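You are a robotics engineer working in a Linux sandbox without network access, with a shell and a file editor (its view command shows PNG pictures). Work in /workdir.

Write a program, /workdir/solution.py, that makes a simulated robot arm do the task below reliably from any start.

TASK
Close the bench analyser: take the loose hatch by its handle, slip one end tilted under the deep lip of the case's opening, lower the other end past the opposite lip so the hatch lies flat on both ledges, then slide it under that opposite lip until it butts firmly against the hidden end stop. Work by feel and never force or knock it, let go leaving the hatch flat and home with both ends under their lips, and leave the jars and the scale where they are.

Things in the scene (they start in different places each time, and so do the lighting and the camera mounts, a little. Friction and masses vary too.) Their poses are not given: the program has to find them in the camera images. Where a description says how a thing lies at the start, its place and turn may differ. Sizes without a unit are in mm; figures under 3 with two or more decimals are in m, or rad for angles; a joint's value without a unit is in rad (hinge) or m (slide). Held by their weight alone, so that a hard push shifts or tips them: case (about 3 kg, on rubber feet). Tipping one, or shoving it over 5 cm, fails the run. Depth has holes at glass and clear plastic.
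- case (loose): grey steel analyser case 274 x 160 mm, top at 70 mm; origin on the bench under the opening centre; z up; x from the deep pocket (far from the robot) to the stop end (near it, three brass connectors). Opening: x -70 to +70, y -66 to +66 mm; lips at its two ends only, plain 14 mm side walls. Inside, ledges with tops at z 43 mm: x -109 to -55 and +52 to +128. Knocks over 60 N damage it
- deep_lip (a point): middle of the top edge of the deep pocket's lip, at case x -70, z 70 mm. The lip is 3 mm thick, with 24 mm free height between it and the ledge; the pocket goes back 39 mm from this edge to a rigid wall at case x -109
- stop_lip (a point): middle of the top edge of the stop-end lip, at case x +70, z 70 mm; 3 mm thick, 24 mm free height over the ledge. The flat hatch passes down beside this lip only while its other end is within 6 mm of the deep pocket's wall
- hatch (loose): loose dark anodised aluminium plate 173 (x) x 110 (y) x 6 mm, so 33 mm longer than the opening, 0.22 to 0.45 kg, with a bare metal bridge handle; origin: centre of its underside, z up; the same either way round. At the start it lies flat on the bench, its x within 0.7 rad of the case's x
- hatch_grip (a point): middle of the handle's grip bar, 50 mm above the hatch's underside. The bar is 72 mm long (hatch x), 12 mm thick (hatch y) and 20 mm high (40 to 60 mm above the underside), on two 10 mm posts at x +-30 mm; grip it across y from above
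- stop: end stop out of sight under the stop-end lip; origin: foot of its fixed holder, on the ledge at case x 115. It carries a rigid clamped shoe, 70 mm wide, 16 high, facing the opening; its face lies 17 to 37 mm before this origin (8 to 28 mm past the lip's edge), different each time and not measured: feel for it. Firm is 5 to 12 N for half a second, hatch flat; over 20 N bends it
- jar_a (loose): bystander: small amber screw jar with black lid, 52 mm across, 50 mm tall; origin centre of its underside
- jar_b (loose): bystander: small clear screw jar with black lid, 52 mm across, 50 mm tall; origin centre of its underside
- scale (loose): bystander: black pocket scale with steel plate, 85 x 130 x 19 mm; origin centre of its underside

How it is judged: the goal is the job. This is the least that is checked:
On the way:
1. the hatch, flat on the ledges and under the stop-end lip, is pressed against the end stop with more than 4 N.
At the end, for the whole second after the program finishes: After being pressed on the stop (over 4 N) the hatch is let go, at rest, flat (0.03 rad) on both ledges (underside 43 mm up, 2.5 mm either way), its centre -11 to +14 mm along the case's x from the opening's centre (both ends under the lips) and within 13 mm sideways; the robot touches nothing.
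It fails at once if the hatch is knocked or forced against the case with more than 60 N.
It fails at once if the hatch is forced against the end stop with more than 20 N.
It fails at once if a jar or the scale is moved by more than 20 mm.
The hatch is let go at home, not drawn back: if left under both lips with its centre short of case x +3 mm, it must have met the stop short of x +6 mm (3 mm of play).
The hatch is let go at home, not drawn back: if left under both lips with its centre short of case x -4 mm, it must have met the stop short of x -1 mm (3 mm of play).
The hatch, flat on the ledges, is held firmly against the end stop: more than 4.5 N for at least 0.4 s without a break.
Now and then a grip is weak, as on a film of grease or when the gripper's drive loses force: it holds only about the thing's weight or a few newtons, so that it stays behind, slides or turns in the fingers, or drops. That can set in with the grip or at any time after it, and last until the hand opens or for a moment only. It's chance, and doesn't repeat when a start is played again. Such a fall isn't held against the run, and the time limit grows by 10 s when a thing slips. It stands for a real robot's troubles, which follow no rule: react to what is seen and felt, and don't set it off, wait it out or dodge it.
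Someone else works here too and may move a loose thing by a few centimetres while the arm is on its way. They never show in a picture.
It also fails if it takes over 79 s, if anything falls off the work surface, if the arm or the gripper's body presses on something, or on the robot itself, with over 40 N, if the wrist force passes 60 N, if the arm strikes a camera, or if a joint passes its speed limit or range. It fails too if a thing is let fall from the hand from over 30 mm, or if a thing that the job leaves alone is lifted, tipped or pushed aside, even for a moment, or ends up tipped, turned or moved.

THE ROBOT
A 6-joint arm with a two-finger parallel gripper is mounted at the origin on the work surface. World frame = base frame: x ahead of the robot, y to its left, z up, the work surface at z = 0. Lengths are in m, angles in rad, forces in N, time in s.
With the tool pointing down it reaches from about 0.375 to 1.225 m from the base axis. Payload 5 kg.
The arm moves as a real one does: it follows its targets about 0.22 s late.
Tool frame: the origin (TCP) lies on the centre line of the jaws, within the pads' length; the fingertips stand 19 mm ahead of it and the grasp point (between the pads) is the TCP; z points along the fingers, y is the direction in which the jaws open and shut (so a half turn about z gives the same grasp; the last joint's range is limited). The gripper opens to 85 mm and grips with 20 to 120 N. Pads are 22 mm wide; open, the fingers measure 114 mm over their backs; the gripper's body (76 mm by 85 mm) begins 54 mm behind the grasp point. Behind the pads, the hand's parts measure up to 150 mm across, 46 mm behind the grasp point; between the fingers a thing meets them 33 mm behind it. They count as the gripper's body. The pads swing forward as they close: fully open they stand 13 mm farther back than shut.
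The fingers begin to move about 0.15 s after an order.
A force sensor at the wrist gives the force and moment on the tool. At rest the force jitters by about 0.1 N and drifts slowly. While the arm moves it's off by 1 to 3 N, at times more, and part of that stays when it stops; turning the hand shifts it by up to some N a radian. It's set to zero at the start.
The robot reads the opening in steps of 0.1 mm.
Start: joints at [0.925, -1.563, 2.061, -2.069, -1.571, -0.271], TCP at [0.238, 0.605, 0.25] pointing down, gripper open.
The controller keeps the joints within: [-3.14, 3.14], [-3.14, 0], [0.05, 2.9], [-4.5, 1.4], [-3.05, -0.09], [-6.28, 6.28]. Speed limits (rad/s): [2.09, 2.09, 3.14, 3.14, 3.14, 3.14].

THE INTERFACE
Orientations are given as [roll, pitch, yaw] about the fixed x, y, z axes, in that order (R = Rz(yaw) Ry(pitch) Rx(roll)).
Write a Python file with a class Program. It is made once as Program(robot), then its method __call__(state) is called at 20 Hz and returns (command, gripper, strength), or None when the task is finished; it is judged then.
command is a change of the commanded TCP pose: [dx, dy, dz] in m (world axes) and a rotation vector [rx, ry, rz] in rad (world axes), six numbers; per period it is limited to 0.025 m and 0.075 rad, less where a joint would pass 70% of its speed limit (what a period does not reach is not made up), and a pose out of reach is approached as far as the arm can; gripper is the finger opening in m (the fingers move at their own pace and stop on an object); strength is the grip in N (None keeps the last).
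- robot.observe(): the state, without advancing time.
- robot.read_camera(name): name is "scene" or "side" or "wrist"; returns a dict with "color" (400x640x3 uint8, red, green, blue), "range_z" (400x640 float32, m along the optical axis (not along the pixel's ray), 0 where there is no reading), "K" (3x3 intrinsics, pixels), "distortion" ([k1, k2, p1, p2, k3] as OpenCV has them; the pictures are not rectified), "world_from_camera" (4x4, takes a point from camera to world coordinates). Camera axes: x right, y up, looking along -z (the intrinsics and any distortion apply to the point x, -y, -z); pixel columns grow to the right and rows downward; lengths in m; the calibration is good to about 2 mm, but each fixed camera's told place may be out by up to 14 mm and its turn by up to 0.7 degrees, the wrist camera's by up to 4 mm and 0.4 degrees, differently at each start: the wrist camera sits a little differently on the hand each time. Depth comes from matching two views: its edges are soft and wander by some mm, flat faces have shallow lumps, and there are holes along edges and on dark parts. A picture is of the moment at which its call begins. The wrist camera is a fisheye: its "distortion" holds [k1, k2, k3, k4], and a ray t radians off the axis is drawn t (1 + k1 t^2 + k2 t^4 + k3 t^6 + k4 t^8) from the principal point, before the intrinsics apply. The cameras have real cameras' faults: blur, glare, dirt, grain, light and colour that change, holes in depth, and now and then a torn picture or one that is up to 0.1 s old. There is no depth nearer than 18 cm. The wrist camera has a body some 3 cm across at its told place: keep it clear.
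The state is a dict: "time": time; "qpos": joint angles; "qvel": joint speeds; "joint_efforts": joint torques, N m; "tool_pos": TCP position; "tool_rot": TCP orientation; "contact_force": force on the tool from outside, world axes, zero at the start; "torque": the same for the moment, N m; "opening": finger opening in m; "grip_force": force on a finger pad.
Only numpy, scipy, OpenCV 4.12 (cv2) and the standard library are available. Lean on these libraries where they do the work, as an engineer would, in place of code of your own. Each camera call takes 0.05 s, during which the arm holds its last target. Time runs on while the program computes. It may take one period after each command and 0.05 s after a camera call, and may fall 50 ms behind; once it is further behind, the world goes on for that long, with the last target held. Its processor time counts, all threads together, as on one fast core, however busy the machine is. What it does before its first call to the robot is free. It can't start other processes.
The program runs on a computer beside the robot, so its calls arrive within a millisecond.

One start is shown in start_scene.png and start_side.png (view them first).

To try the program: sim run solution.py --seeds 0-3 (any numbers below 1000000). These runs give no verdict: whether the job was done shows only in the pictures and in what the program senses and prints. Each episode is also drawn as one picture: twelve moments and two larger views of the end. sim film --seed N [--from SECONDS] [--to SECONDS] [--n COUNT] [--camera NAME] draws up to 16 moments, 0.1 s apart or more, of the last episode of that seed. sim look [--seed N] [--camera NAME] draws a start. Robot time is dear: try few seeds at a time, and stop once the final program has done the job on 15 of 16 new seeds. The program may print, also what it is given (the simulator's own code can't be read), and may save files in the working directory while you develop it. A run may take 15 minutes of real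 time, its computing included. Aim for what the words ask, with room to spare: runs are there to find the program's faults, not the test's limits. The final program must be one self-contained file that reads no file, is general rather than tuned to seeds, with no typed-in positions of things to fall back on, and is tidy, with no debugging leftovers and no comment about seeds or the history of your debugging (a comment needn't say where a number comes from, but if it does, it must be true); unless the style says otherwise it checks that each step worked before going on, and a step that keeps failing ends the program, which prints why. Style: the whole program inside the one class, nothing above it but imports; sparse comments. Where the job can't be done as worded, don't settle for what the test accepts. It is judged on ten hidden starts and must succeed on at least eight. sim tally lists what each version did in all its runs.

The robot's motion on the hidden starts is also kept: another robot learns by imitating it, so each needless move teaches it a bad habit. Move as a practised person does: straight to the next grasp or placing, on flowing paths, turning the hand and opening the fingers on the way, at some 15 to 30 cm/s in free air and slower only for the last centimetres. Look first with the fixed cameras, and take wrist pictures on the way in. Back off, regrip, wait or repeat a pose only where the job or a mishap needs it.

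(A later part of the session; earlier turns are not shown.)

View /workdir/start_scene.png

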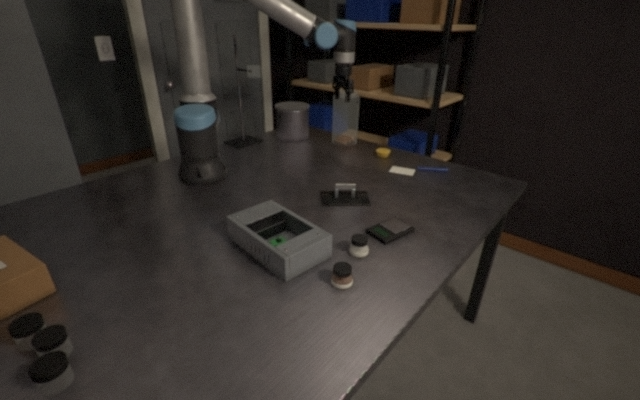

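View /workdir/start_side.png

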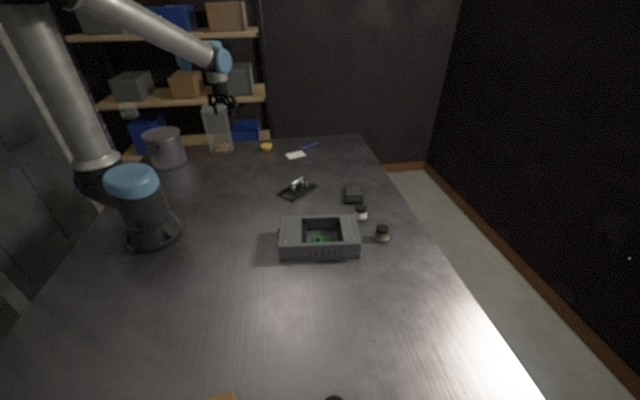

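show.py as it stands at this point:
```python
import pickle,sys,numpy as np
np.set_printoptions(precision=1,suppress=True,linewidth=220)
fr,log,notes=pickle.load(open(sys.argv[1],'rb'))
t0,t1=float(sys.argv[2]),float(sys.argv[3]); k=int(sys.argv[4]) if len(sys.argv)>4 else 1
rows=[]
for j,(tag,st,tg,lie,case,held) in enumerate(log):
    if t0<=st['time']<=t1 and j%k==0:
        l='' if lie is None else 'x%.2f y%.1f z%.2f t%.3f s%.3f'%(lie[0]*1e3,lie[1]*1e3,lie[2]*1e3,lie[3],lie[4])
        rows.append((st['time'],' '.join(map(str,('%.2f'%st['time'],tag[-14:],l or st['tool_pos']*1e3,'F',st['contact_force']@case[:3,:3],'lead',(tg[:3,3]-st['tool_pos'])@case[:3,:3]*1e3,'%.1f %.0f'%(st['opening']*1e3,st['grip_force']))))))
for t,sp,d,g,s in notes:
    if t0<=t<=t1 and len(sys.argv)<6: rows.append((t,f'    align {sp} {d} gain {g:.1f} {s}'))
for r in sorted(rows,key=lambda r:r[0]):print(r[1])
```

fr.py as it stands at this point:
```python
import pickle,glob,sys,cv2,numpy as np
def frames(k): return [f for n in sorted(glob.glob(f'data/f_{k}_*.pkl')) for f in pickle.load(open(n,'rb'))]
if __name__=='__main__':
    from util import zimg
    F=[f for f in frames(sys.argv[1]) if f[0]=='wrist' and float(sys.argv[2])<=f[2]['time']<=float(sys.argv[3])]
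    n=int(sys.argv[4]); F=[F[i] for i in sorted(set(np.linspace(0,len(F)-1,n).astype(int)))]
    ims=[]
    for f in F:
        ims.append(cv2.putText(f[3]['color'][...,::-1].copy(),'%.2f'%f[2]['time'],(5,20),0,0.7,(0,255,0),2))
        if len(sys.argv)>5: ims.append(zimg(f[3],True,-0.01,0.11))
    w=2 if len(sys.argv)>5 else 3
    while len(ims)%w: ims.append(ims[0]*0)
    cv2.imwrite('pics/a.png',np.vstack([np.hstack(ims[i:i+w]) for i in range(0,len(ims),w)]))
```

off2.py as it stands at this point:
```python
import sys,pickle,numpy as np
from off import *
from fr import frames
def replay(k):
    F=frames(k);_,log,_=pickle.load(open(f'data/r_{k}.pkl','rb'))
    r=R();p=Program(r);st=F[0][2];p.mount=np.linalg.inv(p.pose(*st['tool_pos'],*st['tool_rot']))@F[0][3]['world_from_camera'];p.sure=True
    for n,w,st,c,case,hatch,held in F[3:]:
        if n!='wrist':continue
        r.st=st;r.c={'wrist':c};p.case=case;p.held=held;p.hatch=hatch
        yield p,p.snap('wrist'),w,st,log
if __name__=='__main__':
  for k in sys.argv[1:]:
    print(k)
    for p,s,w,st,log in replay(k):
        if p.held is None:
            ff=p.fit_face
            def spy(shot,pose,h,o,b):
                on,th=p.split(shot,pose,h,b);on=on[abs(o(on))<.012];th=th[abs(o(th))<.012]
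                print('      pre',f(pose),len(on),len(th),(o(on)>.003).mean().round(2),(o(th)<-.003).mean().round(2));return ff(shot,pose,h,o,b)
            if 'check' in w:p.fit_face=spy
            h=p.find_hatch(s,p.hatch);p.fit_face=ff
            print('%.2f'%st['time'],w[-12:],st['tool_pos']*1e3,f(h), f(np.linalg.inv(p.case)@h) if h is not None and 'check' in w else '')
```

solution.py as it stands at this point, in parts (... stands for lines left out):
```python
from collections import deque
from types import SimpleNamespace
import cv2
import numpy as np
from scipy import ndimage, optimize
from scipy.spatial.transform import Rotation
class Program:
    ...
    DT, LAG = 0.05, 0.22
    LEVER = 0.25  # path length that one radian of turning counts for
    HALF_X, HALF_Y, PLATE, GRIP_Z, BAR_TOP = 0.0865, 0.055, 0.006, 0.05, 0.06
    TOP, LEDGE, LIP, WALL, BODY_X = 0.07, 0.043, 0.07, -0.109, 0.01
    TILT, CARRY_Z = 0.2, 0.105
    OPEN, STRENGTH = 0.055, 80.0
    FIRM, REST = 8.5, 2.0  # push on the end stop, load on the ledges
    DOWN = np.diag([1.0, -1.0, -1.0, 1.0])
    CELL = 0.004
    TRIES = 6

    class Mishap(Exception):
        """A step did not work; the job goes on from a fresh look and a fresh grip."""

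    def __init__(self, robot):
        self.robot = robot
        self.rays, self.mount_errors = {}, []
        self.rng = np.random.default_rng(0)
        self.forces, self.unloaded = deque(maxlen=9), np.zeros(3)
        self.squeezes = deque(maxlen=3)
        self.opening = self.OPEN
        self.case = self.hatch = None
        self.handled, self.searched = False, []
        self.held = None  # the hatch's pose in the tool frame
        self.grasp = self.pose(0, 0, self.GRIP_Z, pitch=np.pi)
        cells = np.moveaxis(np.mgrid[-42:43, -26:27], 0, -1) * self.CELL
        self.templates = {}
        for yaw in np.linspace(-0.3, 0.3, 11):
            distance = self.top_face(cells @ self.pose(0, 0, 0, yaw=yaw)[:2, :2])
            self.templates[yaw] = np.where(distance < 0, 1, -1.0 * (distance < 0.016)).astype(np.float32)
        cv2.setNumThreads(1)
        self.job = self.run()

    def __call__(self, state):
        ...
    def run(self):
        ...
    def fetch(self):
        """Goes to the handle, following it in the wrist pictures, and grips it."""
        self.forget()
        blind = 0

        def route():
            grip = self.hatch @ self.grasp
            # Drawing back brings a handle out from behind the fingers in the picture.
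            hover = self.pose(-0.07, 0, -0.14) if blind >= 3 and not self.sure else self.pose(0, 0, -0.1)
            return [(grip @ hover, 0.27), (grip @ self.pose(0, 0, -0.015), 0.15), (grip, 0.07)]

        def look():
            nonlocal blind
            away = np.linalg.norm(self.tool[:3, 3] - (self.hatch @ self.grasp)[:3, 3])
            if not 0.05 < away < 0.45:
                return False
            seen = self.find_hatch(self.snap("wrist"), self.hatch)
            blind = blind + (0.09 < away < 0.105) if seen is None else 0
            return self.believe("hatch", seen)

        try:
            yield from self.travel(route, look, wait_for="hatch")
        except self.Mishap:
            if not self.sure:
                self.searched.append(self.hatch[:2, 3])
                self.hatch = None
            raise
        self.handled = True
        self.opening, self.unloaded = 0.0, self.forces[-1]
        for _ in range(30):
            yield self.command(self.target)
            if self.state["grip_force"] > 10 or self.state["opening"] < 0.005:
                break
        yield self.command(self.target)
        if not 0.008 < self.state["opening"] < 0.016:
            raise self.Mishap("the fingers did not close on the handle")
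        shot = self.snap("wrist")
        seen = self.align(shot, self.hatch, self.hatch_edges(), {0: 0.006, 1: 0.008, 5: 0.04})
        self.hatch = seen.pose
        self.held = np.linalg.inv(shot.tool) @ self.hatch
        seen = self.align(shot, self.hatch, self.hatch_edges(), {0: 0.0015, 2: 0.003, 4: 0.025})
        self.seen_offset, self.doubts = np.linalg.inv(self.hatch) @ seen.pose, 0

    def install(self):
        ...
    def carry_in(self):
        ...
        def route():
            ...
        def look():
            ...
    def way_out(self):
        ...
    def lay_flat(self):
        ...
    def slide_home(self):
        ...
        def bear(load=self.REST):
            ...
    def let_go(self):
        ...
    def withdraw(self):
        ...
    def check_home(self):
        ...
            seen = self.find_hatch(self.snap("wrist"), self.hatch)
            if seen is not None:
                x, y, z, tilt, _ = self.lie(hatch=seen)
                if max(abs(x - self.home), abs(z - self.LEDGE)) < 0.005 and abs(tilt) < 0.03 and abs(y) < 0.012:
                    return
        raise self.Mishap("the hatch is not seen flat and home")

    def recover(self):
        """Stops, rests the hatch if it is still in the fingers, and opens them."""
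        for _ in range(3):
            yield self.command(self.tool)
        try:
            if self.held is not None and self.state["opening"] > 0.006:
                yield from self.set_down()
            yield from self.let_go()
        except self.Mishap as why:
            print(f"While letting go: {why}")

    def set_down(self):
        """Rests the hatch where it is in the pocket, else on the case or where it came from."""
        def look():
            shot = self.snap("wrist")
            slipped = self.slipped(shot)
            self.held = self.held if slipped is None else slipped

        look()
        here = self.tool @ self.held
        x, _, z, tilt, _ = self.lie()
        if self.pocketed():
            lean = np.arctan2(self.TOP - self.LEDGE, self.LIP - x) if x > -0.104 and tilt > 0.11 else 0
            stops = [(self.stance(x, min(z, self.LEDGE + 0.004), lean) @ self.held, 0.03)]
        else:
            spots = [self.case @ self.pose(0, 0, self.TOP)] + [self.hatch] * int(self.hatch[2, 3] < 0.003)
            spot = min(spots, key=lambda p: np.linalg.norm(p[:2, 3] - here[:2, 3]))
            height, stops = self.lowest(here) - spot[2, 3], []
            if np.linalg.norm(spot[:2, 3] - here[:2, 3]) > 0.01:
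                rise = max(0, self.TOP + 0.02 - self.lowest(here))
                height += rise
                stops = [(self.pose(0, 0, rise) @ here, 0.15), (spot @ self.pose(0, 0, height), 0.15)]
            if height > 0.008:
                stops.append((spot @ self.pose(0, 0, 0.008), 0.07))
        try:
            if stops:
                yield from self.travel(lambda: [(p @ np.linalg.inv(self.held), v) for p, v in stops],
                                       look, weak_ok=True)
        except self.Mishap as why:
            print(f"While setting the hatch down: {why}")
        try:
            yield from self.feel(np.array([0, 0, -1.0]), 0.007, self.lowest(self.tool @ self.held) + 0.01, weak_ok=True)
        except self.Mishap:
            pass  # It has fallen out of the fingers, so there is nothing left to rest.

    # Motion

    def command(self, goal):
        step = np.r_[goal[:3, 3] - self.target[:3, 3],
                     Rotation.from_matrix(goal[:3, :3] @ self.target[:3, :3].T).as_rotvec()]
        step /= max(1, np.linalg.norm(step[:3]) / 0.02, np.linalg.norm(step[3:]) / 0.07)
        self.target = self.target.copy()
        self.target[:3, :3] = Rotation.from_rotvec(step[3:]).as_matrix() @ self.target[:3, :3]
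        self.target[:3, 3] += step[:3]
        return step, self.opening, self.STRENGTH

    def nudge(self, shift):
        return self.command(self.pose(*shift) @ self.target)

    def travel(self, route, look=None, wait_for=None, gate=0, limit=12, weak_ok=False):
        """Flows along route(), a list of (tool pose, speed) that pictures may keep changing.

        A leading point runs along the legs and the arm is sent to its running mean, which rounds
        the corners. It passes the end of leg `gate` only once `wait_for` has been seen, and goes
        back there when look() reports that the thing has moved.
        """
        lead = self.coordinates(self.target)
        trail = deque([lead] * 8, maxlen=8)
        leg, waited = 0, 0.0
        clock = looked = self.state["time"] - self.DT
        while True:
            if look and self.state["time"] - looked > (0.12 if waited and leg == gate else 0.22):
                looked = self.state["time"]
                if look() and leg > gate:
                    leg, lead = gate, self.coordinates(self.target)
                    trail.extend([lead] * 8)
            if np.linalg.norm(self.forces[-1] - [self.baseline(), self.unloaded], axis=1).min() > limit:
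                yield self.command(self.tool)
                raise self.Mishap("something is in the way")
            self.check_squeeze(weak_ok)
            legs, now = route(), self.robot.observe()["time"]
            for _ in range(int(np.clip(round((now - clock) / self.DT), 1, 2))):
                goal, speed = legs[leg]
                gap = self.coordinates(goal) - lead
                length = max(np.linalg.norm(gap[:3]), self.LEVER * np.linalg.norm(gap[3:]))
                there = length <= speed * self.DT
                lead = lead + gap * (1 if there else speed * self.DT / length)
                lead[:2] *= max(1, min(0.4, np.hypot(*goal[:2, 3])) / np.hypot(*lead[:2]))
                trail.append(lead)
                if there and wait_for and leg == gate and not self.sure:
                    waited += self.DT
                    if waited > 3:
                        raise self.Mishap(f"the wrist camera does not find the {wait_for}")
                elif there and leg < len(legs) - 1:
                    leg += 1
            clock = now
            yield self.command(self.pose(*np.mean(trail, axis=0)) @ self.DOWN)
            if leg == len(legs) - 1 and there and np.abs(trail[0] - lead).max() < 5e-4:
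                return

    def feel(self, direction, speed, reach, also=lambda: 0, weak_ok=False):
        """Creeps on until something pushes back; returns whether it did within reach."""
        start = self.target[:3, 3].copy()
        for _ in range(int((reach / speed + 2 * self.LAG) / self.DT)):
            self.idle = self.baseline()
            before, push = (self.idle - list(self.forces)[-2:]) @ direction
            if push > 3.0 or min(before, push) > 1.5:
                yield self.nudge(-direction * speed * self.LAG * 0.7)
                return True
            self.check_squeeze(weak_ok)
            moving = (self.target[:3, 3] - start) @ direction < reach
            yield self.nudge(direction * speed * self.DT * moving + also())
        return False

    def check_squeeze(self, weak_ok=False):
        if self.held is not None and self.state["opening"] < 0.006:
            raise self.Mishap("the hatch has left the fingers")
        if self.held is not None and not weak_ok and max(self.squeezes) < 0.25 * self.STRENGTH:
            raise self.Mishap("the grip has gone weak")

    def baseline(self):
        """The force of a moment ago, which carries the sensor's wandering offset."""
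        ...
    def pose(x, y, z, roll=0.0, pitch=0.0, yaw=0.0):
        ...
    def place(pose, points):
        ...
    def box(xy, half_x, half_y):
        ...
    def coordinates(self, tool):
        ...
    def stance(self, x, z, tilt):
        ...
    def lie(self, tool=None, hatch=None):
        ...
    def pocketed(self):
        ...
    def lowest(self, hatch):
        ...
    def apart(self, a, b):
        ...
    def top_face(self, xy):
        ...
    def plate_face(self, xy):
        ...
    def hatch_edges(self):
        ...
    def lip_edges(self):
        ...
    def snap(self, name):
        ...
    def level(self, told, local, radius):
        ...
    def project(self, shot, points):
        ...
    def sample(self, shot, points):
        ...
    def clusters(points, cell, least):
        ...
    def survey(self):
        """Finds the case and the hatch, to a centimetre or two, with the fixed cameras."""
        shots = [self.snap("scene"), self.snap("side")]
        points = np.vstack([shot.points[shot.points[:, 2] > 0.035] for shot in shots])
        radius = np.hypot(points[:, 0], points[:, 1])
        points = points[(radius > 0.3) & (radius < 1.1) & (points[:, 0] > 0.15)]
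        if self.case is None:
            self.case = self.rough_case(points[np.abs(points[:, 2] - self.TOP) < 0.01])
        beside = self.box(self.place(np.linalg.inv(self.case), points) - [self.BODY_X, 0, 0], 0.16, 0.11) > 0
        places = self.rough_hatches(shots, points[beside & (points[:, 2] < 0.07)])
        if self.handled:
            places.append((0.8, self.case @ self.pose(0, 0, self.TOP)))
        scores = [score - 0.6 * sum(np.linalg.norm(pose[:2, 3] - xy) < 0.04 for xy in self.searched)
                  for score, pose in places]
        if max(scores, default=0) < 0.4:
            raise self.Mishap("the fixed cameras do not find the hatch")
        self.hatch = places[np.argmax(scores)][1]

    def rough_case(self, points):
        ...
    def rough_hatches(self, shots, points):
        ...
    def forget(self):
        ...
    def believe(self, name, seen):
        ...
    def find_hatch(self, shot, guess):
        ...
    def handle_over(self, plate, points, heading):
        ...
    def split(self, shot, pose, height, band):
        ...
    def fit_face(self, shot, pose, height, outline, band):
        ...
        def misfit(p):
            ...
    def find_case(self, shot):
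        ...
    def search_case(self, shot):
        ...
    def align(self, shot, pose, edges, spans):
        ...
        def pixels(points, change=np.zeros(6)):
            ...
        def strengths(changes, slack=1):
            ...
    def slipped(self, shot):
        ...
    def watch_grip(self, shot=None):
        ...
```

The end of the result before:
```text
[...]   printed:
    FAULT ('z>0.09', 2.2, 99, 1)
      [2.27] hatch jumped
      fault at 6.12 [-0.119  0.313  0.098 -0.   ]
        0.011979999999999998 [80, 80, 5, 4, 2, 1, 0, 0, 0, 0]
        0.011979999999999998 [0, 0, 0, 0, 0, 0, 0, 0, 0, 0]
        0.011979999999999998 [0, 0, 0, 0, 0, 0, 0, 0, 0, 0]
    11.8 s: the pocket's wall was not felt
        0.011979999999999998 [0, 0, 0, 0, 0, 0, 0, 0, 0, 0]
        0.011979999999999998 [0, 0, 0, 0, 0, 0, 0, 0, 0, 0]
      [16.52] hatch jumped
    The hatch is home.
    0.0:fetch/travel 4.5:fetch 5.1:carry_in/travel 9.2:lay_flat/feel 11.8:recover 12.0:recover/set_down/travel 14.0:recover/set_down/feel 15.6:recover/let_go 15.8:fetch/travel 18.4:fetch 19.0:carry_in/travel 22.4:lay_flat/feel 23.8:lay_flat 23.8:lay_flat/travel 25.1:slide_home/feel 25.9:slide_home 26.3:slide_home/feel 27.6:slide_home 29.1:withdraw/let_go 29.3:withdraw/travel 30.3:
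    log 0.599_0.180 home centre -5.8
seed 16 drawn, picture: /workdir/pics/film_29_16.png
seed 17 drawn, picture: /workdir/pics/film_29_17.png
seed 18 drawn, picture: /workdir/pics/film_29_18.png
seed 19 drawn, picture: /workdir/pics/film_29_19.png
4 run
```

```bash
cd /workdir; python3 show.py data/r_0.568_-0.166.pkl 6.0 7.7 1 x; echo; python3 show.py data/r_0.556_0.231.pkl 18.5 24 6 ;echo; python3 show.py data/r_0.599_0.180.pkl 6 16 5 | grep -v "(0, 1, 5)" | cut -c1-150; sim film --seed 17 --from 6.1 --to 7.7 --n 8 --camera wrist; python3 fr.py 0.599_0.180 7.5 17 9
```

View /workdir/pics/film_29_17.png

View /workdir/pics/a.png

```text
6.01 arry_in/travel x-52.93 y-102.3 z104.82 t0.000 s0.322 F [-4.1  1.2 -1.2] lead [-1.5 57.9 -0.4] 10.7 80
6.06 arry_in/travel x-54.23 y-88.0 z104.79 t0.000 s0.278 F [-1.8 -1.1 -0.6] lead [-2.2 53.6 -1. ] 10.7 80
6.11 arry_in/travel x-55.36 y-73.9 z104.64 t0.001 s0.233 F [-1.4  0.2 -0.8] lead [-3.1 48.1 -1.7] 10.7 80
6.16 arry_in/travel x-55.28 y-59.4 z104.35 t0.003 s0.184 F [-2.8  1.9 -3.9] lead [-5.1 42.7 -3.7] 10.7 80
6.26 arry_in/travel x-57.00 y-33.8 z102.94 t0.013 s0.104 F [-3.7  2.8  0.7] lead [-5.5 24.5 -4.5] 16.6 0
6.31 arry_in/travel x-57.58 y-24.6 z102.11 t0.019 s0.075 F [-2.   2.4 -0.4] lead [-6.4 17.9 -5.7] 24.0 0
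6.36 recover x-57.95 y-17.2 z100.47 t0.030 s0.052 F [-2.9  1.3  0.2] lead [-1.5  3.2 -1.3] 29.6 0
6.41 recover x-58.34 y-11.4 z98.23 t0.045 s0.033 F [-2.1  2.5  0.1] lead [0. 0. 0.] 30.0 0
6.46 recover x-58.77 y-7.7 z95.99 t0.061 s0.022 F [-4.4  2.7 -0.7] lead [0. 0. 0.] 30.0 0
6.51 et_down/travel x-67.08 y-7.3 z97.43 t0.085 s0.021 F [-3.3  1.6 -0.3] lead [-0.2 -0.1 -0.3] 30.0 0
6.61 et_down/travel x-66.61 y-8.6 z97.84 t0.081 s0.024 F [-1.9  0.2 -0. ] lead [-2.2  1.4 -1. ] 30.0 0
6.66 et_down/travel x-66.61 y-8.5 z97.88 t0.081 s0.024 F [-1.9  0.5  0. ] lead [-4.2  2.1 -2. ] 24.1 0
6.71 et_down/travel x-66.87 y-8.2 z97.92 t0.081 s0.023 F [-1.8  1.  -0.2] lead [-7.9  3.3 -5.4] 16.6 0
6.81 recover/let_go [ 545.8 -157.4  150.7] F [-1.6  1.  -0. ] lead [-6.5  2.6 -4.7] 1.7 0
6.86 recover/let_go [ 546.7 -157.9  150.2] F [-1.2  0.2  0.1] lead [-5.5  2.2 -4.2] 0.0 0
6.91 recover/let_go [ 548.1 -158.6  149.2] F [-2.   0.8  0.4] lead [-4.1  1.6 -3.3] 0.0 0
6.96 recover/let_go [ 549.5 -159.3  148.5] F [ 0.3  2.5 16.2] lead [-2.6  0.9 -2.5] -0.0 8
7.01 recover/let_go [ 550.9 -160.3  148.4] F [ 2.5  4.9 25.2] lead [-1.1  0.1 -2.4] 5.9 13
7.06 recover/let_go [ 552.  -161.   148.4] F [ 0.5  6.6 26.7] lead [ 0.  -0.5 -2.5] 13.3 13
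7.11 recover/let_go [ 552.7 -161.4  148.4] F [-1.2  6.2 23.1] lead [ 0.7 -0.8 -2.4] 20.8 12
7.16 fetch/travel [ 552.9 -161.4  148.1] F [-2.1  5.5 18.5] lead [0. 0. 0.] 28.3 9
7.21 recover [ 552.9 -161.3  147.7] F [-1.9  4.4 12. ] lead [0. 0. 0.] 35.8 6
7.26 recover [ 552.6 -161.   147.1] F [-1.7  2.   2.7] lead [0. 0. 0.] 43.3 1
7.31 recover [ 552.3 -160.8  146.8] F [-2.1  0.3 -0.3] lead [0. 0. 0.] 50.6 0
7.36 recover/let_go [ 552.4 -160.9  147. ] F [-2.3  0.8 -0. ] lead [ 0.1 -0.1 -0.1] 54.8 0
7.41 recover [ 552.5 -160.9  147.1] F [-2.3  0.7  0. ] lead [0. 0. 0.] 55.0 0
7.56 recover [ 552.4 -160.9  147. ] F [-2.4  0.5 -0.4] lead [0. 0. 0.] 55.0 0
7.61 recover [ 552.4 -160.9  146.9] F [-2.   0.7 -0.1] lead [0. 0. 0.] 55.0 0
7.66 recover/let_go [ 552.4 -160.8  146.9] F [-2.4  0.9  0. ] lead [ 0.  0. -0.] 55.0 0

    align (0, 2, 4) [ 6.8  0.  -9.7  0.   2.1  0. ] gain 2.1 [0.  0.  0.1 0.1 0.4 0.5 0.5 0.7 0.8 0.9 0.8 0.7]
    align (0, 2, 4) [ 0.4  0.  -0.1  0.   0.3 -0. ] gain 0.2 [0.1 0.  0.1 0.2 0.5 0.6 0.6 0.6 0.9 0.9 0.8 0.7]
18.70 et_down/travel x-114.13 y-0.0 z47.09 t0.022 s0.000 F [-3.7 -1.4  1.2] lead [ 1.4  0.  -1.8] 12.0 80
    align (0, 2, 4) [-9.   0.  -7.1 -0.  -0.7 -0. ] gain 1.9 [0.1 0.1 0.1 0.1 0.4 0.6 0.6 0.6 0.9 0.9 0.8 0.7]
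19.05 /set_down/feel x-113.93 y-0.0 z46.88 t0.001 s-0.000 F [-3.3 -1.5  1.7] lead [ 0.2  0.  -1.8] 12.0 80
19.35 /set_down/feel x-113.94 y-0.0 z45.11 t-0.000 s-0.000 F [-2.8 -1.6  2.1] lead [ 0.2  0.  -1.9] 12.0 80
19.65 /set_down/feel x-113.92 y-0.0 z43.02 t-0.000 s-0.000 F [-2.5 -1.3  1.8] lead [ 0.1  0.  -2. ] 12.0 80
19.95 /set_down/feel x-113.96 y-0.0 z40.99 t-0.000 s-0.000 F [-2.7 -1.5  2.5] lead [ 0.2  0.  -2. ] 12.0 80
20.25 /set_down/feel x-113.96 y0.0 z38.85 t-0.000 s-0.000 F [-2.6 -1.4  2.1] lead [ 0.2 -0.  -2. ] 12.0 80
20.55 /set_down/feel x-113.94 y-0.0 z36.76 t-0.000 s-0.000 F [-2.8 -1.7  2.5] lead [ 0.1  0.  -2. ] 12.0 80
20.85 /set_down/feel x-114.00 y-0.0 z34.69 t-0.000 s-0.000 F [-2.7 -1.4  2.5] lead [ 0.2  0.  -2. ] 12.0 80
21.15 /set_down/feel x-113.98 y-0.0 z32.58 t-0.000 s-0.000 F [-2.6 -1.   2.3] lead [ 0.2  0.  -2. ] 12.0 80
21.45 /set_down/feel x-113.96 y-0.0 z30.47 t-0.000 s-0.000 F [-2.8 -0.8  1.9] lead [ 0.2  0.  -2. ] 12.0 80
21.75 /set_down/feel x-113.92 y-0.0 z28.33 t-0.000 s-0.000 F [-2.8 -1.5  1.6] lead [ 0.1  0.  -2. ] 12.0 80
22.05 /set_down/feel x-113.91 y-0.0 z26.20 t-0.000 s0.000 F [-2.5 -1.6  1.5] lead [ 0.1  0.  -1.9] 12.0 80
22.35 /set_down/feel x-113.90 y-0.0 z24.12 t-0.000 s0.000 F [-2.5 -1.8  1.3] lead [ 0.1  0.  -2. ] 12.0 80
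22.65 /set_down/feel x-113.85 y-0.0 z21.95 t-0.000 s-0.000 F [-2.6 -1.8  1. ] lead [ 0.1  0.  -1.9] 12.0 80
22.95 /set_down/feel x-113.83 y-0.0 z19.86 t-0.000 s0.000 F [-2.4 -1.9  0.7] lead [ 0.   0.  -1.9] 12.0 80
23.25 recover/let_go [576.2 224.7  68.3] F [ 1.9 -0.2 13.8] lead [ 0.3  0.1 -0.4] 12.0 80
23.55 fetch/travel [575.9 224.6  67.9] F [-2.4 -1.8  0.4] lead [0.1 0.1 5. ] 32.8 0
23.85 fetch/travel [575.6 224.4  80. ] F [-2.6 -0.9 -1. ] lead [ 0.1  0.4 47.7] 55.0 0

    align (0, 2, 4) [-0.   0.  -1.3  0.   0.3  0. ] gain 0.1 [0.8 0.8 0.8 0.8 0.8 0.9 0.8 0.9 0.9 0.9 0.9 0.9 0.9 0.9 0.9]
6.12 arry_in/travel x-119.50 y313.1 z98.22 t-0.000 s0.042 F [-1.1  0.9 -4.3] lead [ 11.  -56.1   6.8] 10.7 80
    align (0, 2, 4) [ 0.  -0.  -1.3  0.   0.3 -0. ] gain 0.1 [0.8 0.8 0.8 0.8 0.8 0.9 0.8 0.9 0.9 0.9 0.9 0.8 0.9 0.9 0.9]
6.42 arry_in/travel x-109.96 y252.4 z104.47 t0.000 s0.043 F [-0.2  2.6 -3. ] lead [ 13.7 -67.7   0.5] 12.0 80
    align (0, 2, 4) [-0.   0.  -1.3 -0.   0.3  0. ] gain 0.1 [0.8 0.8 0.8 0.8 0.8 0.9 0.9 0.9 0.9 0.9 0.9 0.9 0.9 0.8 0.9]
6.72 arry_in/travel x-96.47 y181.7 z104.75 t0.000 s0.032 F [-1.8  1.  -3.3] lead [ 14.  -69.2   0.2] 12.0 80
    align (0, 2, 4) [ 0.  0. -0. -0. -0.  0.] gain 0.0 [0.8 0.8 0.8 0.3 0.8 0.4 0.8 0.7 0.8 0.8 0.8 0.9 0.9 0.8 0.8]
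7.02 arry_in/travel x-84.06 y109.7 z104.82 t0.000 s0.025 F [-2.5  0.7 -2.6] lead [ 16.3 -76.    0.1] 12.0 80
    align (0, 2, 4) [ 0.   0.  -3.2  0.   0.7 -0. ] gain 0.4 [0.6 0.8 0.8 0.4 0.9 0.4 0.9 0.2 0.9 0.3 0.9 0.9 0.9 0.8 0.9]
    align (0, 2, 4) [ 5.   0.  31.2 -0.   0.7  0. ] gain 5.1 [0.3 0.6 0.7 0.2 0.7 0.1 0.7 0.6 0.7 0.3 0.7 0.4 0.3 0.2 0.1]
    align (0, 2, 4) [ 2.   0.  -5.1 -0.   0.4 -0. ] gain 1.3 [0.9 0.3 0.2 0.3 0.8 0.6 0.7 0.6 0.7 0.1 0.7 0.5 0.6 0.6 0.5]
7.37 arry_in/travel x-68.86 y29.1 z104.04 t0.007 s0.015 F [-0.4 -0.8 -0.3] lead [  4.3 -30.6  -3.7] 12.0 80
    align (0, 2, 4) [ 0.4  0.  13.6 -0.   3.1 -0. ] gain 5.7 [0.9 0.8 0.5 0.8 0.1 0.8 0.4 0.8 0.7 0.8 0.8 0.9 0.9 0.3 0.1]
    align (0, 2, 4) [-0.1  0.  -1.  -0.  -0.5  0. ] gain 1.1 [0.9 0.8 0.6 0.8 0.2 0.8 0.6 0.8 0.8 0.8 0.8 0.9 0.9 0.2 0.1]
7.67 arry_in/travel x-62.47 y2.8 z93.14 t0.079 s0.005 F [ 0.1  0.8 -0.1] lead [-4.1 -2.9 -8.5] 12.0 80
    align (0, 2, 4) [-6.8  0.  -4.5  0.   4.8 -0. ] gain 3.0 [0.9 0.9 0.3 0.8 0.1 0.9 0.2 0.8 0.2 0.8 0.2 0.8 0.8 0.1 0. ]
    align (0, 2, 4) [ 0. -0.  0.  0. -0. -0.] gain 0.0 [0.9 0.8 0.3 0.8 0.3 0.9 0.1 0.9 0.2 0.8 0.1 0.8 0.9 0.1 0.1]
7.97 arry_in/travel x-60.79 y0.3 z75.67 t0.175 s0.001 F [-1.3  1.6 -0.2] lead [ -1.1  -0.4 -13.7] 12.0 80
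    align (0, 2, 4) [-8.1 -0.   0.  -0.   8.9  0. ] gain 4.8 [0.9 0.9 0.2 0.8 0.  0.8 0.1 0.8 0.2 0.8 0.2 0.9 0.9 0.1 0. ]
    align (0, 2, 4) [-0.4 -0.  -0.1 -0.   0.2  0. ] gain 0.1 [0.9 0.9 0.3 0.7 0.1 0.8 0.1 0.8 0.2 0.8 0.  0.9 0.9 0.2 0.1]
8.27 arry_in/travel x-61.20 y0.0 z59.63 t0.198 s0.010 F [-0.5  1.2 -0.2] lead [-10.   -0.2  -7.8] 12.0 80
    align (0, 2, 4) [-1.8  0.   7.1  0.  11.   0. ] gain 3.7 [0.8 0.1 0.8 0.2 0.8 0.1 0.8 0.1 0.9 0.9 0.1 0.2]
    align (0, 2, 4) [-0.7  0.  -1.6  0.  -0.1  0. ] gain 0.6 [0.8 0.1 0.8 0.2 0.9 0.  0.9 0.1 0.9 0.9 0.8 0.4]
    align (0, 2, 4) [-12.6   0.   15.6   0.   13.8   0. ] gain 3.4 [0.8 0.1 0.8 0.1 0.8 0.2 0.8 0.1 0.9 0.9 0.1 0.1]
    align (0, 2, 4) [-0.9  0.  -1.3  0.  -0.4  0. ] gain 1.7 [0.8 0.1 0.9 0.1 0.8 0.2 0.8 0.2 0.9 0.9 0.2 0.1]
8.62 arry_in/travel x-72.84 y-0.0 z51.85 t0.200 s0.007 F [-0.6  1.2 -0.6] lead [-13.1  -0.2  -1.9] 12.0 80
    align (0, 2, 4) [-4.   0.  21.4  0.  11.  -0. ] gain 3.8 [0.7 0.2 0.8 0.1 0.8 0.1 0.7 0.2 0.9 0.9 0.  0.1]
    align (0, 2, 4) [-1.3  0.  -5.  -0.   0.4 -0. ] gain 2.8 [0.6 0.2 0.8 0.1 0.9 0.3 0.9 0.2 0.8 0.9 0.4 0.1]
8.92 arry_in/travel x-87.15 y-0.0 z49.87 t0.200 s0.004 F [-0.6  0.8 -0.8] lead [-12.2  -0.2  -1.4] 12.0 80
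    align (0, 2, 4) [-4.9 -0.  23.4 -0.   9.6  0. ] gain 3.4 [0.2 0.2 0.7 0.1 0.8 0.1 0.8 0.2 0.8 0.8 0.  0.1]
    align (0, 2, 4) [-0.9  0.  -2.6 -0.   0.7 -0. ] gain 2.1 [0.7 0.1 0.9 0.  0.8 0.  0.7 0.2 0.7 0.7 0.5 0.4]
9.22 /lay_flat/feel x-99.26 y-0.0 z48.45 t0.200 s0.001 F [-0.5  1.   0.1] lead [-4.  -0.1 -0.4] 12.0 80
9.47 /lay_flat/feel x-102.93 y0.0 z48.07 t0.200 s0.000 F [-1.   1.  -0.7] lead [-1.6 -0.  -0.1] 12.0 80
9.72 /lay_flat/feel x-104.41 y0.0 z47.99 t0.200 s-0.000 F [-0.7  0.7 -0.3] lead [-1.3 -0.   0. ] 12.0 80
9.97 /lay_flat/feel x-105.66 y0.0 z47.98 t0.200 s-0.000 F [-0.8  0.7 -0.5] lead [-1.3 -0.   0. ] 12.0 80
10.22 /lay_flat/feel x-106.92 y-0.0 z47.99 t0.200 s0.000 F [-0.6  1.1 -0.1] lead [-1.3  0.   0. ] 12.0 80
10.47 /lay_flat/feel x-108.17 y0.0 z47.99 t0.200 s0.000 F [-0.7  1.1 -0.4] lead [-1.3 -0.   0. ] 12.0 80
10.72 /lay_flat/feel x-109.41 y0.0 z47.99 t0.200 s-0.000 F [-0.4  0.8 -0.5] lead [-1.3 -0.   0. ] 12.0 80
10.97 /lay_flat/feel x-110.67 y-0.0 z48.01 t0.200 s0.000 F [-0.4  1.3 -0.2] lead [-1.3  0.  -0. ] 12.0 80
11.22 /lay_flat/feel x-111.91 y0.0 z47.97 t0.200 s0.000 F [-0.6  1.  -0. ] lead [-1.3 -0.   0. ] 12.0 80
11.47 /lay_flat/feel x-113.17 y0.0 z47.99 t0.200 s-0.000 F [-1.   1.  -0.4] lead [-0.8 -0.   0. ] 12.0 80
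11.72 /lay_flat/feel x-113.92 y0.0 z48.02 t0.200 s0.000 F [-0.4  0.9 -0.2] lead [-0.1 -0.  -0. ] 12.0 80
11.97 et_down/travel x-113.97 y0.0 z47.99 t0.200 s0.000 F [-0.8  1.  -0.4] lead [ 0.1 -0.  -0.2] 12.0 80
    align (0, 2, 4) [-10.3   0.   28.6   0.   -7.9   0. ] gain 2.4 [0.3 0.4 0.2 0.1 0.6 0.2 0.3 0.2 0.9 0.9 0.  0.2]
    align (0, 2, 4) [ 1.4  0.  -4.1  0.   0.6  0. ] gain 1.6 [0.1 0.3 0.  0.1 0.6 0.2 0.6 0.1 0.9 0.9 0.1 0.2]
    align (0, 2, 4) [-5.9  0.  19.5  0.  -9.6 -0. ] gain 2.2 [0.5 0.3 0.1 0.1 0.1 0.1 0.7 0.1 0.9 0.9 0.4 0. ]
    align (0, 2, 4) [0.5 0.  0.2 0.  0.3 0. ] gain 0.4 [0.5 0.2 0.  0.1 0.2 0.1 0.7 0.2 0.9 0.9 0.3 0. ]
12.32 et_down/travel x-114.01 y-0.0 z47.93 t0.195 s0.000 F [-0.9  0.9 -0.2] lead [ 1.3  0.  -1.9] 12.0 80
    align (0, 2, 4) [ -5.   -0.   21.5  -0.  -10.7  -0. ] gain 2.6 [0.5 0.2 0.1 0.2 0.  0.2 0.8 0.1 0.9 0.9 0.3 0.2]
    align (0, 2, 4) [ 0.5  0.  -1.  -0.   0.3 -0. ] gain 0.5 [0.4 0.4 0.  0.1 0.1 0.  0.7 0.1 0.9 0.9 0.4 0.2]
12.62 et_down/travel x-114.21 y0.0 z47.66 t0.169 s0.000 F [-1.1  0.7 -0.6] lead [ 1.9 -0.  -2.8] 12.0 80
    align (0, 2, 4) [-5.9 -0.   3.9 -0.   2.4  0. ] gain 1.2 [0.4 0.2 0.5 0.1 0.2 0.1 0.2 0.1 0.8 0.8 0.3 0.1]
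12.92 et_down/travel x-114.38 y0.0 z47.39 t0.134 s0.000 F [-1.1  0.8 -0.5] lead [ 2.3 -0.  -3.3] 12.0 80
    align (0, 2, 4) [ -3.2  -0.  -22.1   0.   -2.1  -0. ] gain 1.0 [0.1 0.  0.1 0.2 0.7 0.2 0.3 0.  0.9 0.9 0.3 0.1]
    align (0, 2, 4) [-10.3   0.  -24.1   0.    4.5   0. ] gain 1.4 [0.1 0.2 0.1 0.2 0.7 0.3 0.6 0.1 0.9 0.9 0.3 0.2]
13.27 et_down/travel x-114.33 y-0.0 z47.09 t0.092 s0.000 F [-0.2  1.3 -0.3] lead [ 1.9  0.  -2.7] 12.0 80
    align (0, 2, 4) [-1.8  0.  11.7  0.   0.  -0. ] gain 1.4 [0.3 0.2 0.5 0.1 0.4 0.  0.1 0.1 0.8 0.8 0.5 0. ]
13.57 et_down/travel x-114.27 y0.0 z46.96 t0.056 s0.000 F [-1.   1.6 -0.5] lead [ 1.9 -0.  -2.8] 12.0 80
    align (0, 2, 4) [ -0.9   0.  -21.5   0.    7.6  -0. ] gain 2.7 [0.1 0.  0.2 0.3 0.7 0.2 0.7 0.1 0.8 0.8 0.1 0.2]
    align (0, 2, 4) [ 0.  0. -0. -0. -0.  0.] gain 0.0 [0.  0.1 0.1 0.4 0.6 0.2 0.3 0.4 0.9 0.9 0.1 0.2]
13.87 et_down/travel x-114.13 y0.0 z46.95 t0.022 s-0.000 F [-0.8  0.9 -0. ] lead [ 1.2 -0.  -1.7] 12.0 80
    align (0, 2, 4) [ 1.8  0.  14.9  0.  -2.4  0. ] gain 1.7 [0.4 0.3 0.4 0.1 0.4 0.1 0.1 0.1 0.8 0.8 0.4 0.1]
14.17 /set_down/feel x-113.94 y0.0 z46.86 t0.003 s0.000 F [-0.9  1.1 -0.2] lead [ 0.1 -0.  -1.5] 12.0 80
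14.42 /set_down/feel x-113.95 y0.0 z45.62 t0.000 s-0.000 F [-0.5  1.   0.2] lead [-0.  -0.  -1.8] 12.0 80
14.67 /set_down/feel x-113.93 y-0.0 z43.91 t0.000 s0.000 F [-0.9  1.  -0.1] lead [-0.   0.  -1.8] 12.0 80
14.92 /set_down/feel x-113.95 y0.0 z42.18 t0.000 s0.000 F [-1.   1.   0.2] lead [-0.  -0.  -1.8] 12.0 80
15.17 /set_down/feel x-113.97 y-0.0 z40.47 t-0.000 s0.000 F [-0.9  0.8 -0.2] lead [-0.   0.  -1.9] 12.0 80
15.42 /set_down/feel x-113.92 y0.0 z38.65 t0.000 s0.000 F [-1.   1.  -0.3] lead [-0.  -0.  -1.8] 12.0 80
15.67 recover/let_go [625.9 176.4  87.6] F [-0.6  0.4  0.8] lead [0.  0.  0.3] 12.0 0
15.92 fetch/travel [625.9 176.4  87.9] F [-0.9  0.6  0.2] lead [ 0.  -0.1 10.1] 40.2 0
picture: /workdir/pics/part_0_17.png
```

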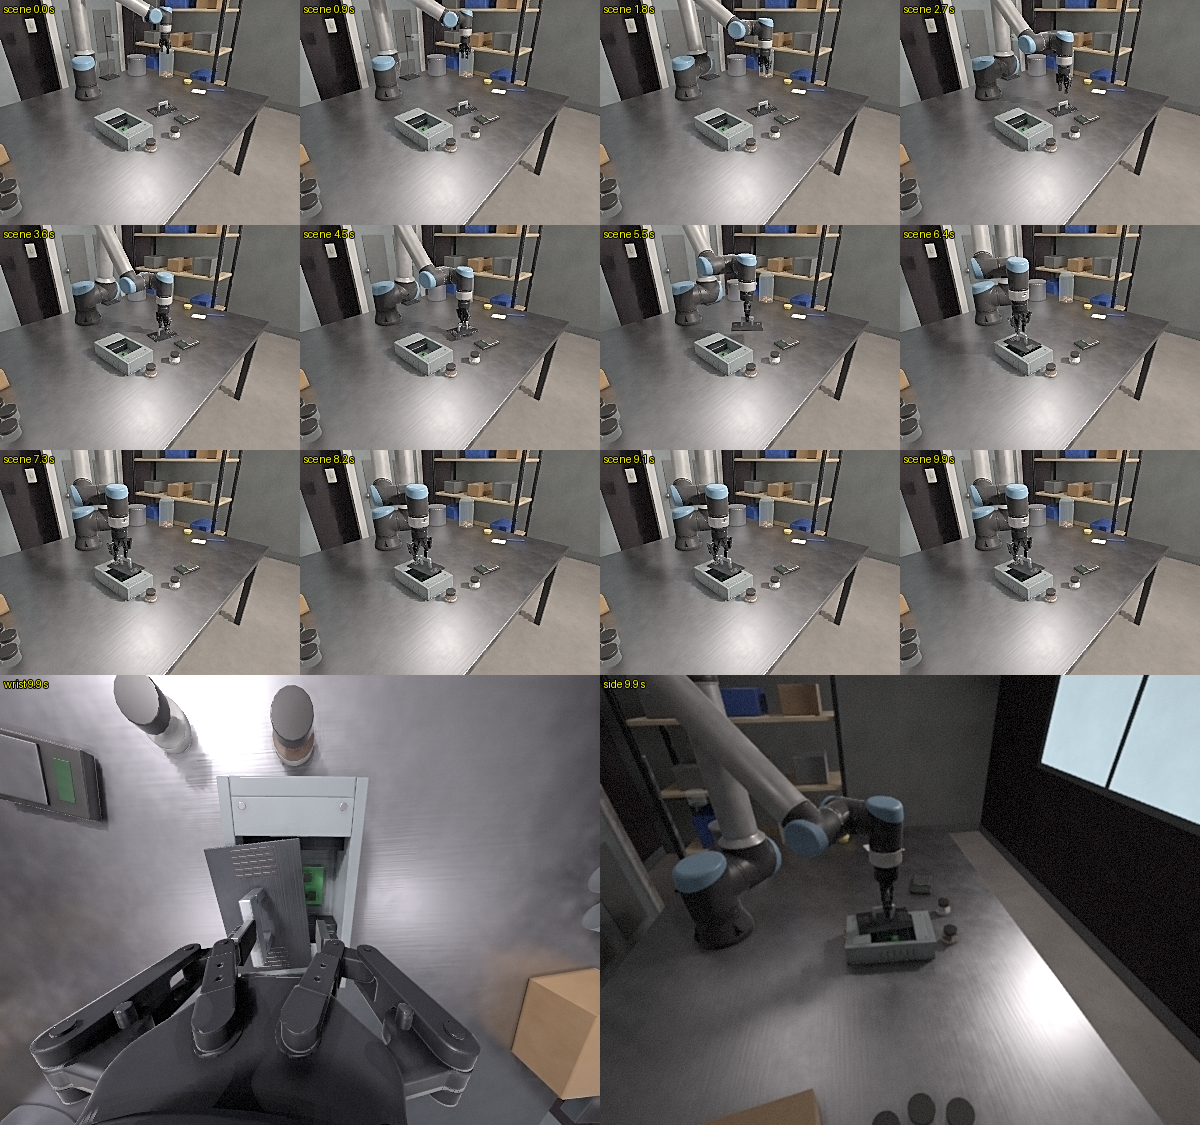

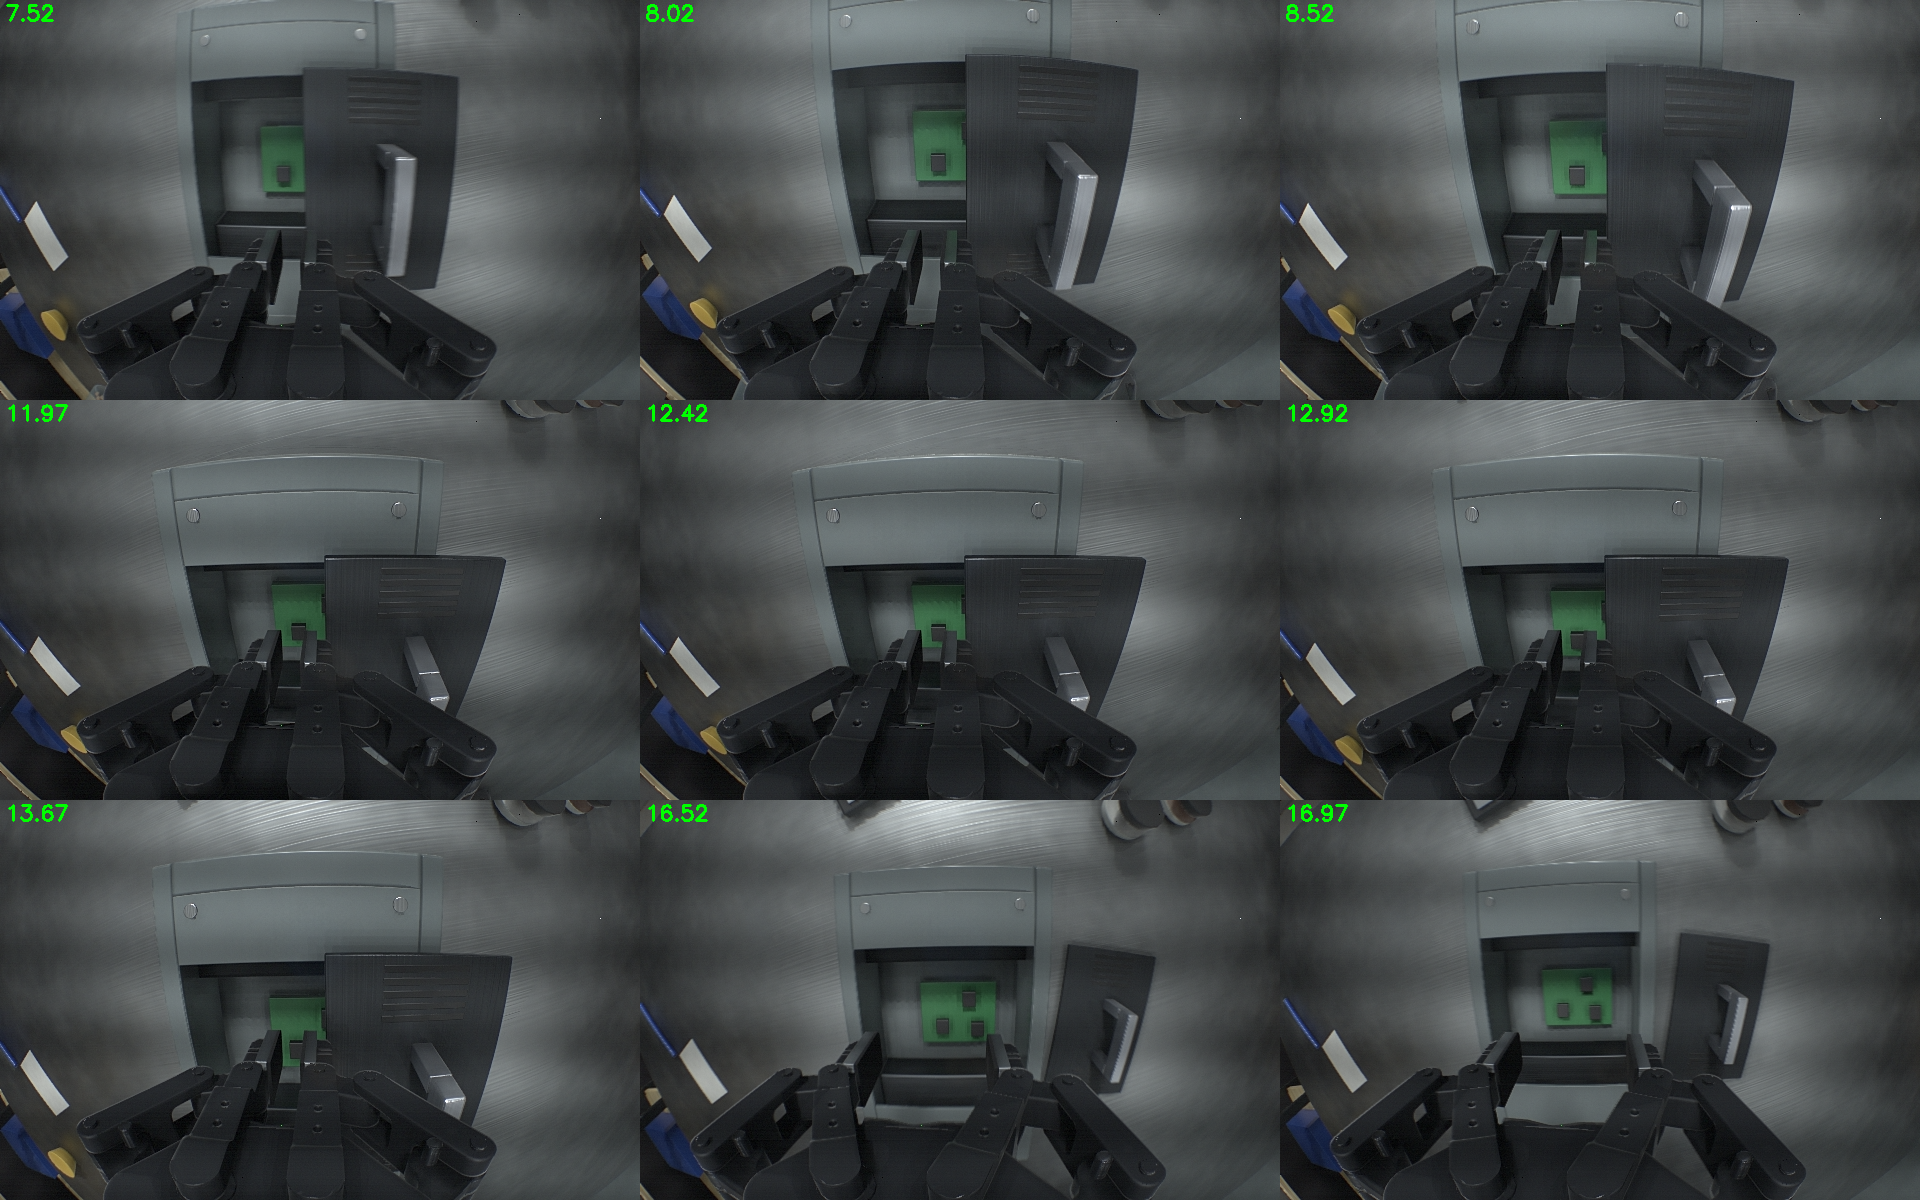

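```bash
cd /workdir; python3 off2.py 0.556_0.231 | tail -14; python3 - <<'E'
s=open('solution.py').read()
def rep(a,b):
    global s
    assert s.count(a)==1,(a,s.count(a)); s=s.replace(a,b)
def between(a,b,new):
    global s
    i=s.index(a); j=s.index(b,i); s=s[:i]+new+s[j:]
rep('''    def __init__(self''','''    class Unseen(Mishap):
        """The wrist camera does not find a thing where it was expected."""

    def __init__(self''')
rep('''        except self.Mishap:
            if not self.sure:
                self.searched.append(self.hatch[:2, 3])
                self.hatch = None
            raise
''','''        except self.Unseen:
            self.searched.append(self.hatch[:2, 3])
            self.hatch = None
            raise
''')
rep('raise self.Mishap(f"the wrist camera','raise self.Unseen(f"the wrist camera')
rep("if max(scores, default=0) < 0.4:","if not places:")
between("    def recover(self)","    # Motion",'''    def recover(self):
        """Stops, rests the hatch if it is still in the fingers, and opens them."""
        yield from self.halt()
        if self.held is not None and not self.empty():
            try:
                yield from self.set_down()
            except self.Mishap:
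                yield from self.halt()
        try:
            yield from self.let_go()
        except self.Mishap as why:
            print(f"While letting go: {why}")

    def set_down(self):
        """Rests the hatch where it is in the pocket, else on the case or where it came from."""
        def look():
            slipped = self.slipped(self.snap("wrist"))
            self.held = self.held if slipped is None else slipped

        look()
        here, stops = self.tool @ self.held, []
        x, _, z, tilt, _ = self.lie()
        if self.pocketed():
            support = self.LEDGE
            lean = np.arctan2(self.TOP - self.LEDGE, self.LIP - x) if x > -0.104 and tilt > 0.11 else 0
            if abs(tilt - lean) > 0.02:
                stops = [(self.stance(x, min(z, self.LEDGE + 0.004), lean) @ self.held, 0.04)]
        else:
            spots = [self.case @ self.pose(0, 0, self.TOP)] + [self.hatch] * int(self.hatch[2, 3] < 0.003)
            spot = min(spots, key=lambda p: np.linalg.norm(p[:2, 3] - here[:2, 3]))
            support, height = spot[2, 3], self.lowest(here)
            if np.linalg.norm(spot[:2, 3] - here[:2, 3]) > 0.01:
                rise = max(0, self.TOP + 0.02 - height)
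                height += rise
                stops = [(self.pose(0, 0, rise) @ here, 0.15), (spot @ self.pose(0, 0, height - support), 0.15)]
            if height - support > 0.008:
                stops.append((spot @ self.pose(0, 0, 0.008), 0.07))
        try:
            if stops:
                yield from self.travel(lambda: [(p @ np.linalg.inv(self.held), v) for p, v in stops],
                                       look, weak_ok=True)
        except self.Mishap:
            support = 0
            yield from self.halt()
        reach = max(0, self.lowest(self.tool @ self.held) - support) + 0.006
        yield from self.feel(np.array([0, 0, -1.0]), 0.007, reach, weak_ok=True)

''')
rep('''    def travel(self''','''    def halt(self):
        """Stops without sinking, and rises off the handle if the hatch has dropped."""
        height = self.tool[2, 3]
        for _ in range(3):
            rise = max(0, height + 0.015 * self.empty() - self.tool[2, 3])
            yield self.command(self.pose(0, 0, rise) @ self.tool)

    def travel(self''')
rep('''                yield self.command(self.tool)
                raise self.Mishap("something''','''                raise self.Mishap("something''')
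rep('''    def check_squeeze(self, weak_ok=False):
        if self.held is not None and self.state["opening"] < 0.006:
''','''    def empty(self):
        return self.held is not None and self.state["opening"] < 0.007

    def check_squeeze(self, weak_ok=False):
        if self.empty():
''')
rep('''        for _ in range(int((reach / speed + 2 * self.LAG) / self.DT)):
''','''        for _ in range(int((reach / speed + 2 * self.LAG) / self.DT)):
            self.check_squeeze(weak_ok)
''')
rep('''            self.check_squeeze(weak_ok)
            moving''','''            moving''')
open('solution.py','w').write(s)
E

```

```text
7.70 /travel/look [ 626.4 -253.4  145.6] [ 626.  -252.7    0.     0.     0.   133.7] 
7.95 /travel/look [ 626.5 -253.2  135.6] [ 626.  -252.9    0.     0.     0.   133.8] 
8.20 /travel/look [ 626.5 -253.1  104.5] [ 626.5 -252.7    0.     0.     0.   133.6] 
9.25 __/run/fetch [ 626.6 -252.9   50.2] None 
24.20 /travel/look [576.  223.9 142.4] None 
24.35 /travel/look [575.7 223.8 159.9] [555.5 230.4  43.    0.    0.  168.2] 
24.60 /travel/look [573.2 224.3 169.7] [569.5 227.2  43.    0.    0.  167.9] 
24.85 /travel/look [563.4 227.7 176.9] [568.9 227.4  43.    0.    0.  166.4] 
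25.10 /travel/look [557.6 229.7 171.3] [568.7 228.2  43.    0.    0.  166.2] 
25.35 /travel/look [564.  228.5 176.9] [568.  227.9  43.    0.    0.  167.3] 
25.60 /travel/look [568.7 227.8 160.5] [569.7 228.1  43.    0.    0.  167.5] 
26.75 __/run/fetch [569.9 228.1  93.2] None 
      pre [549.3 229.7  43.    0.    0.  167.1] 963 623 0.06 0.0
32.90 n/check_home [547.6 231.  181.7] [549.6 231.   43.    0.    0.  166.7] [-1.  -1.8 43.   0.   0.  -0.8]
```

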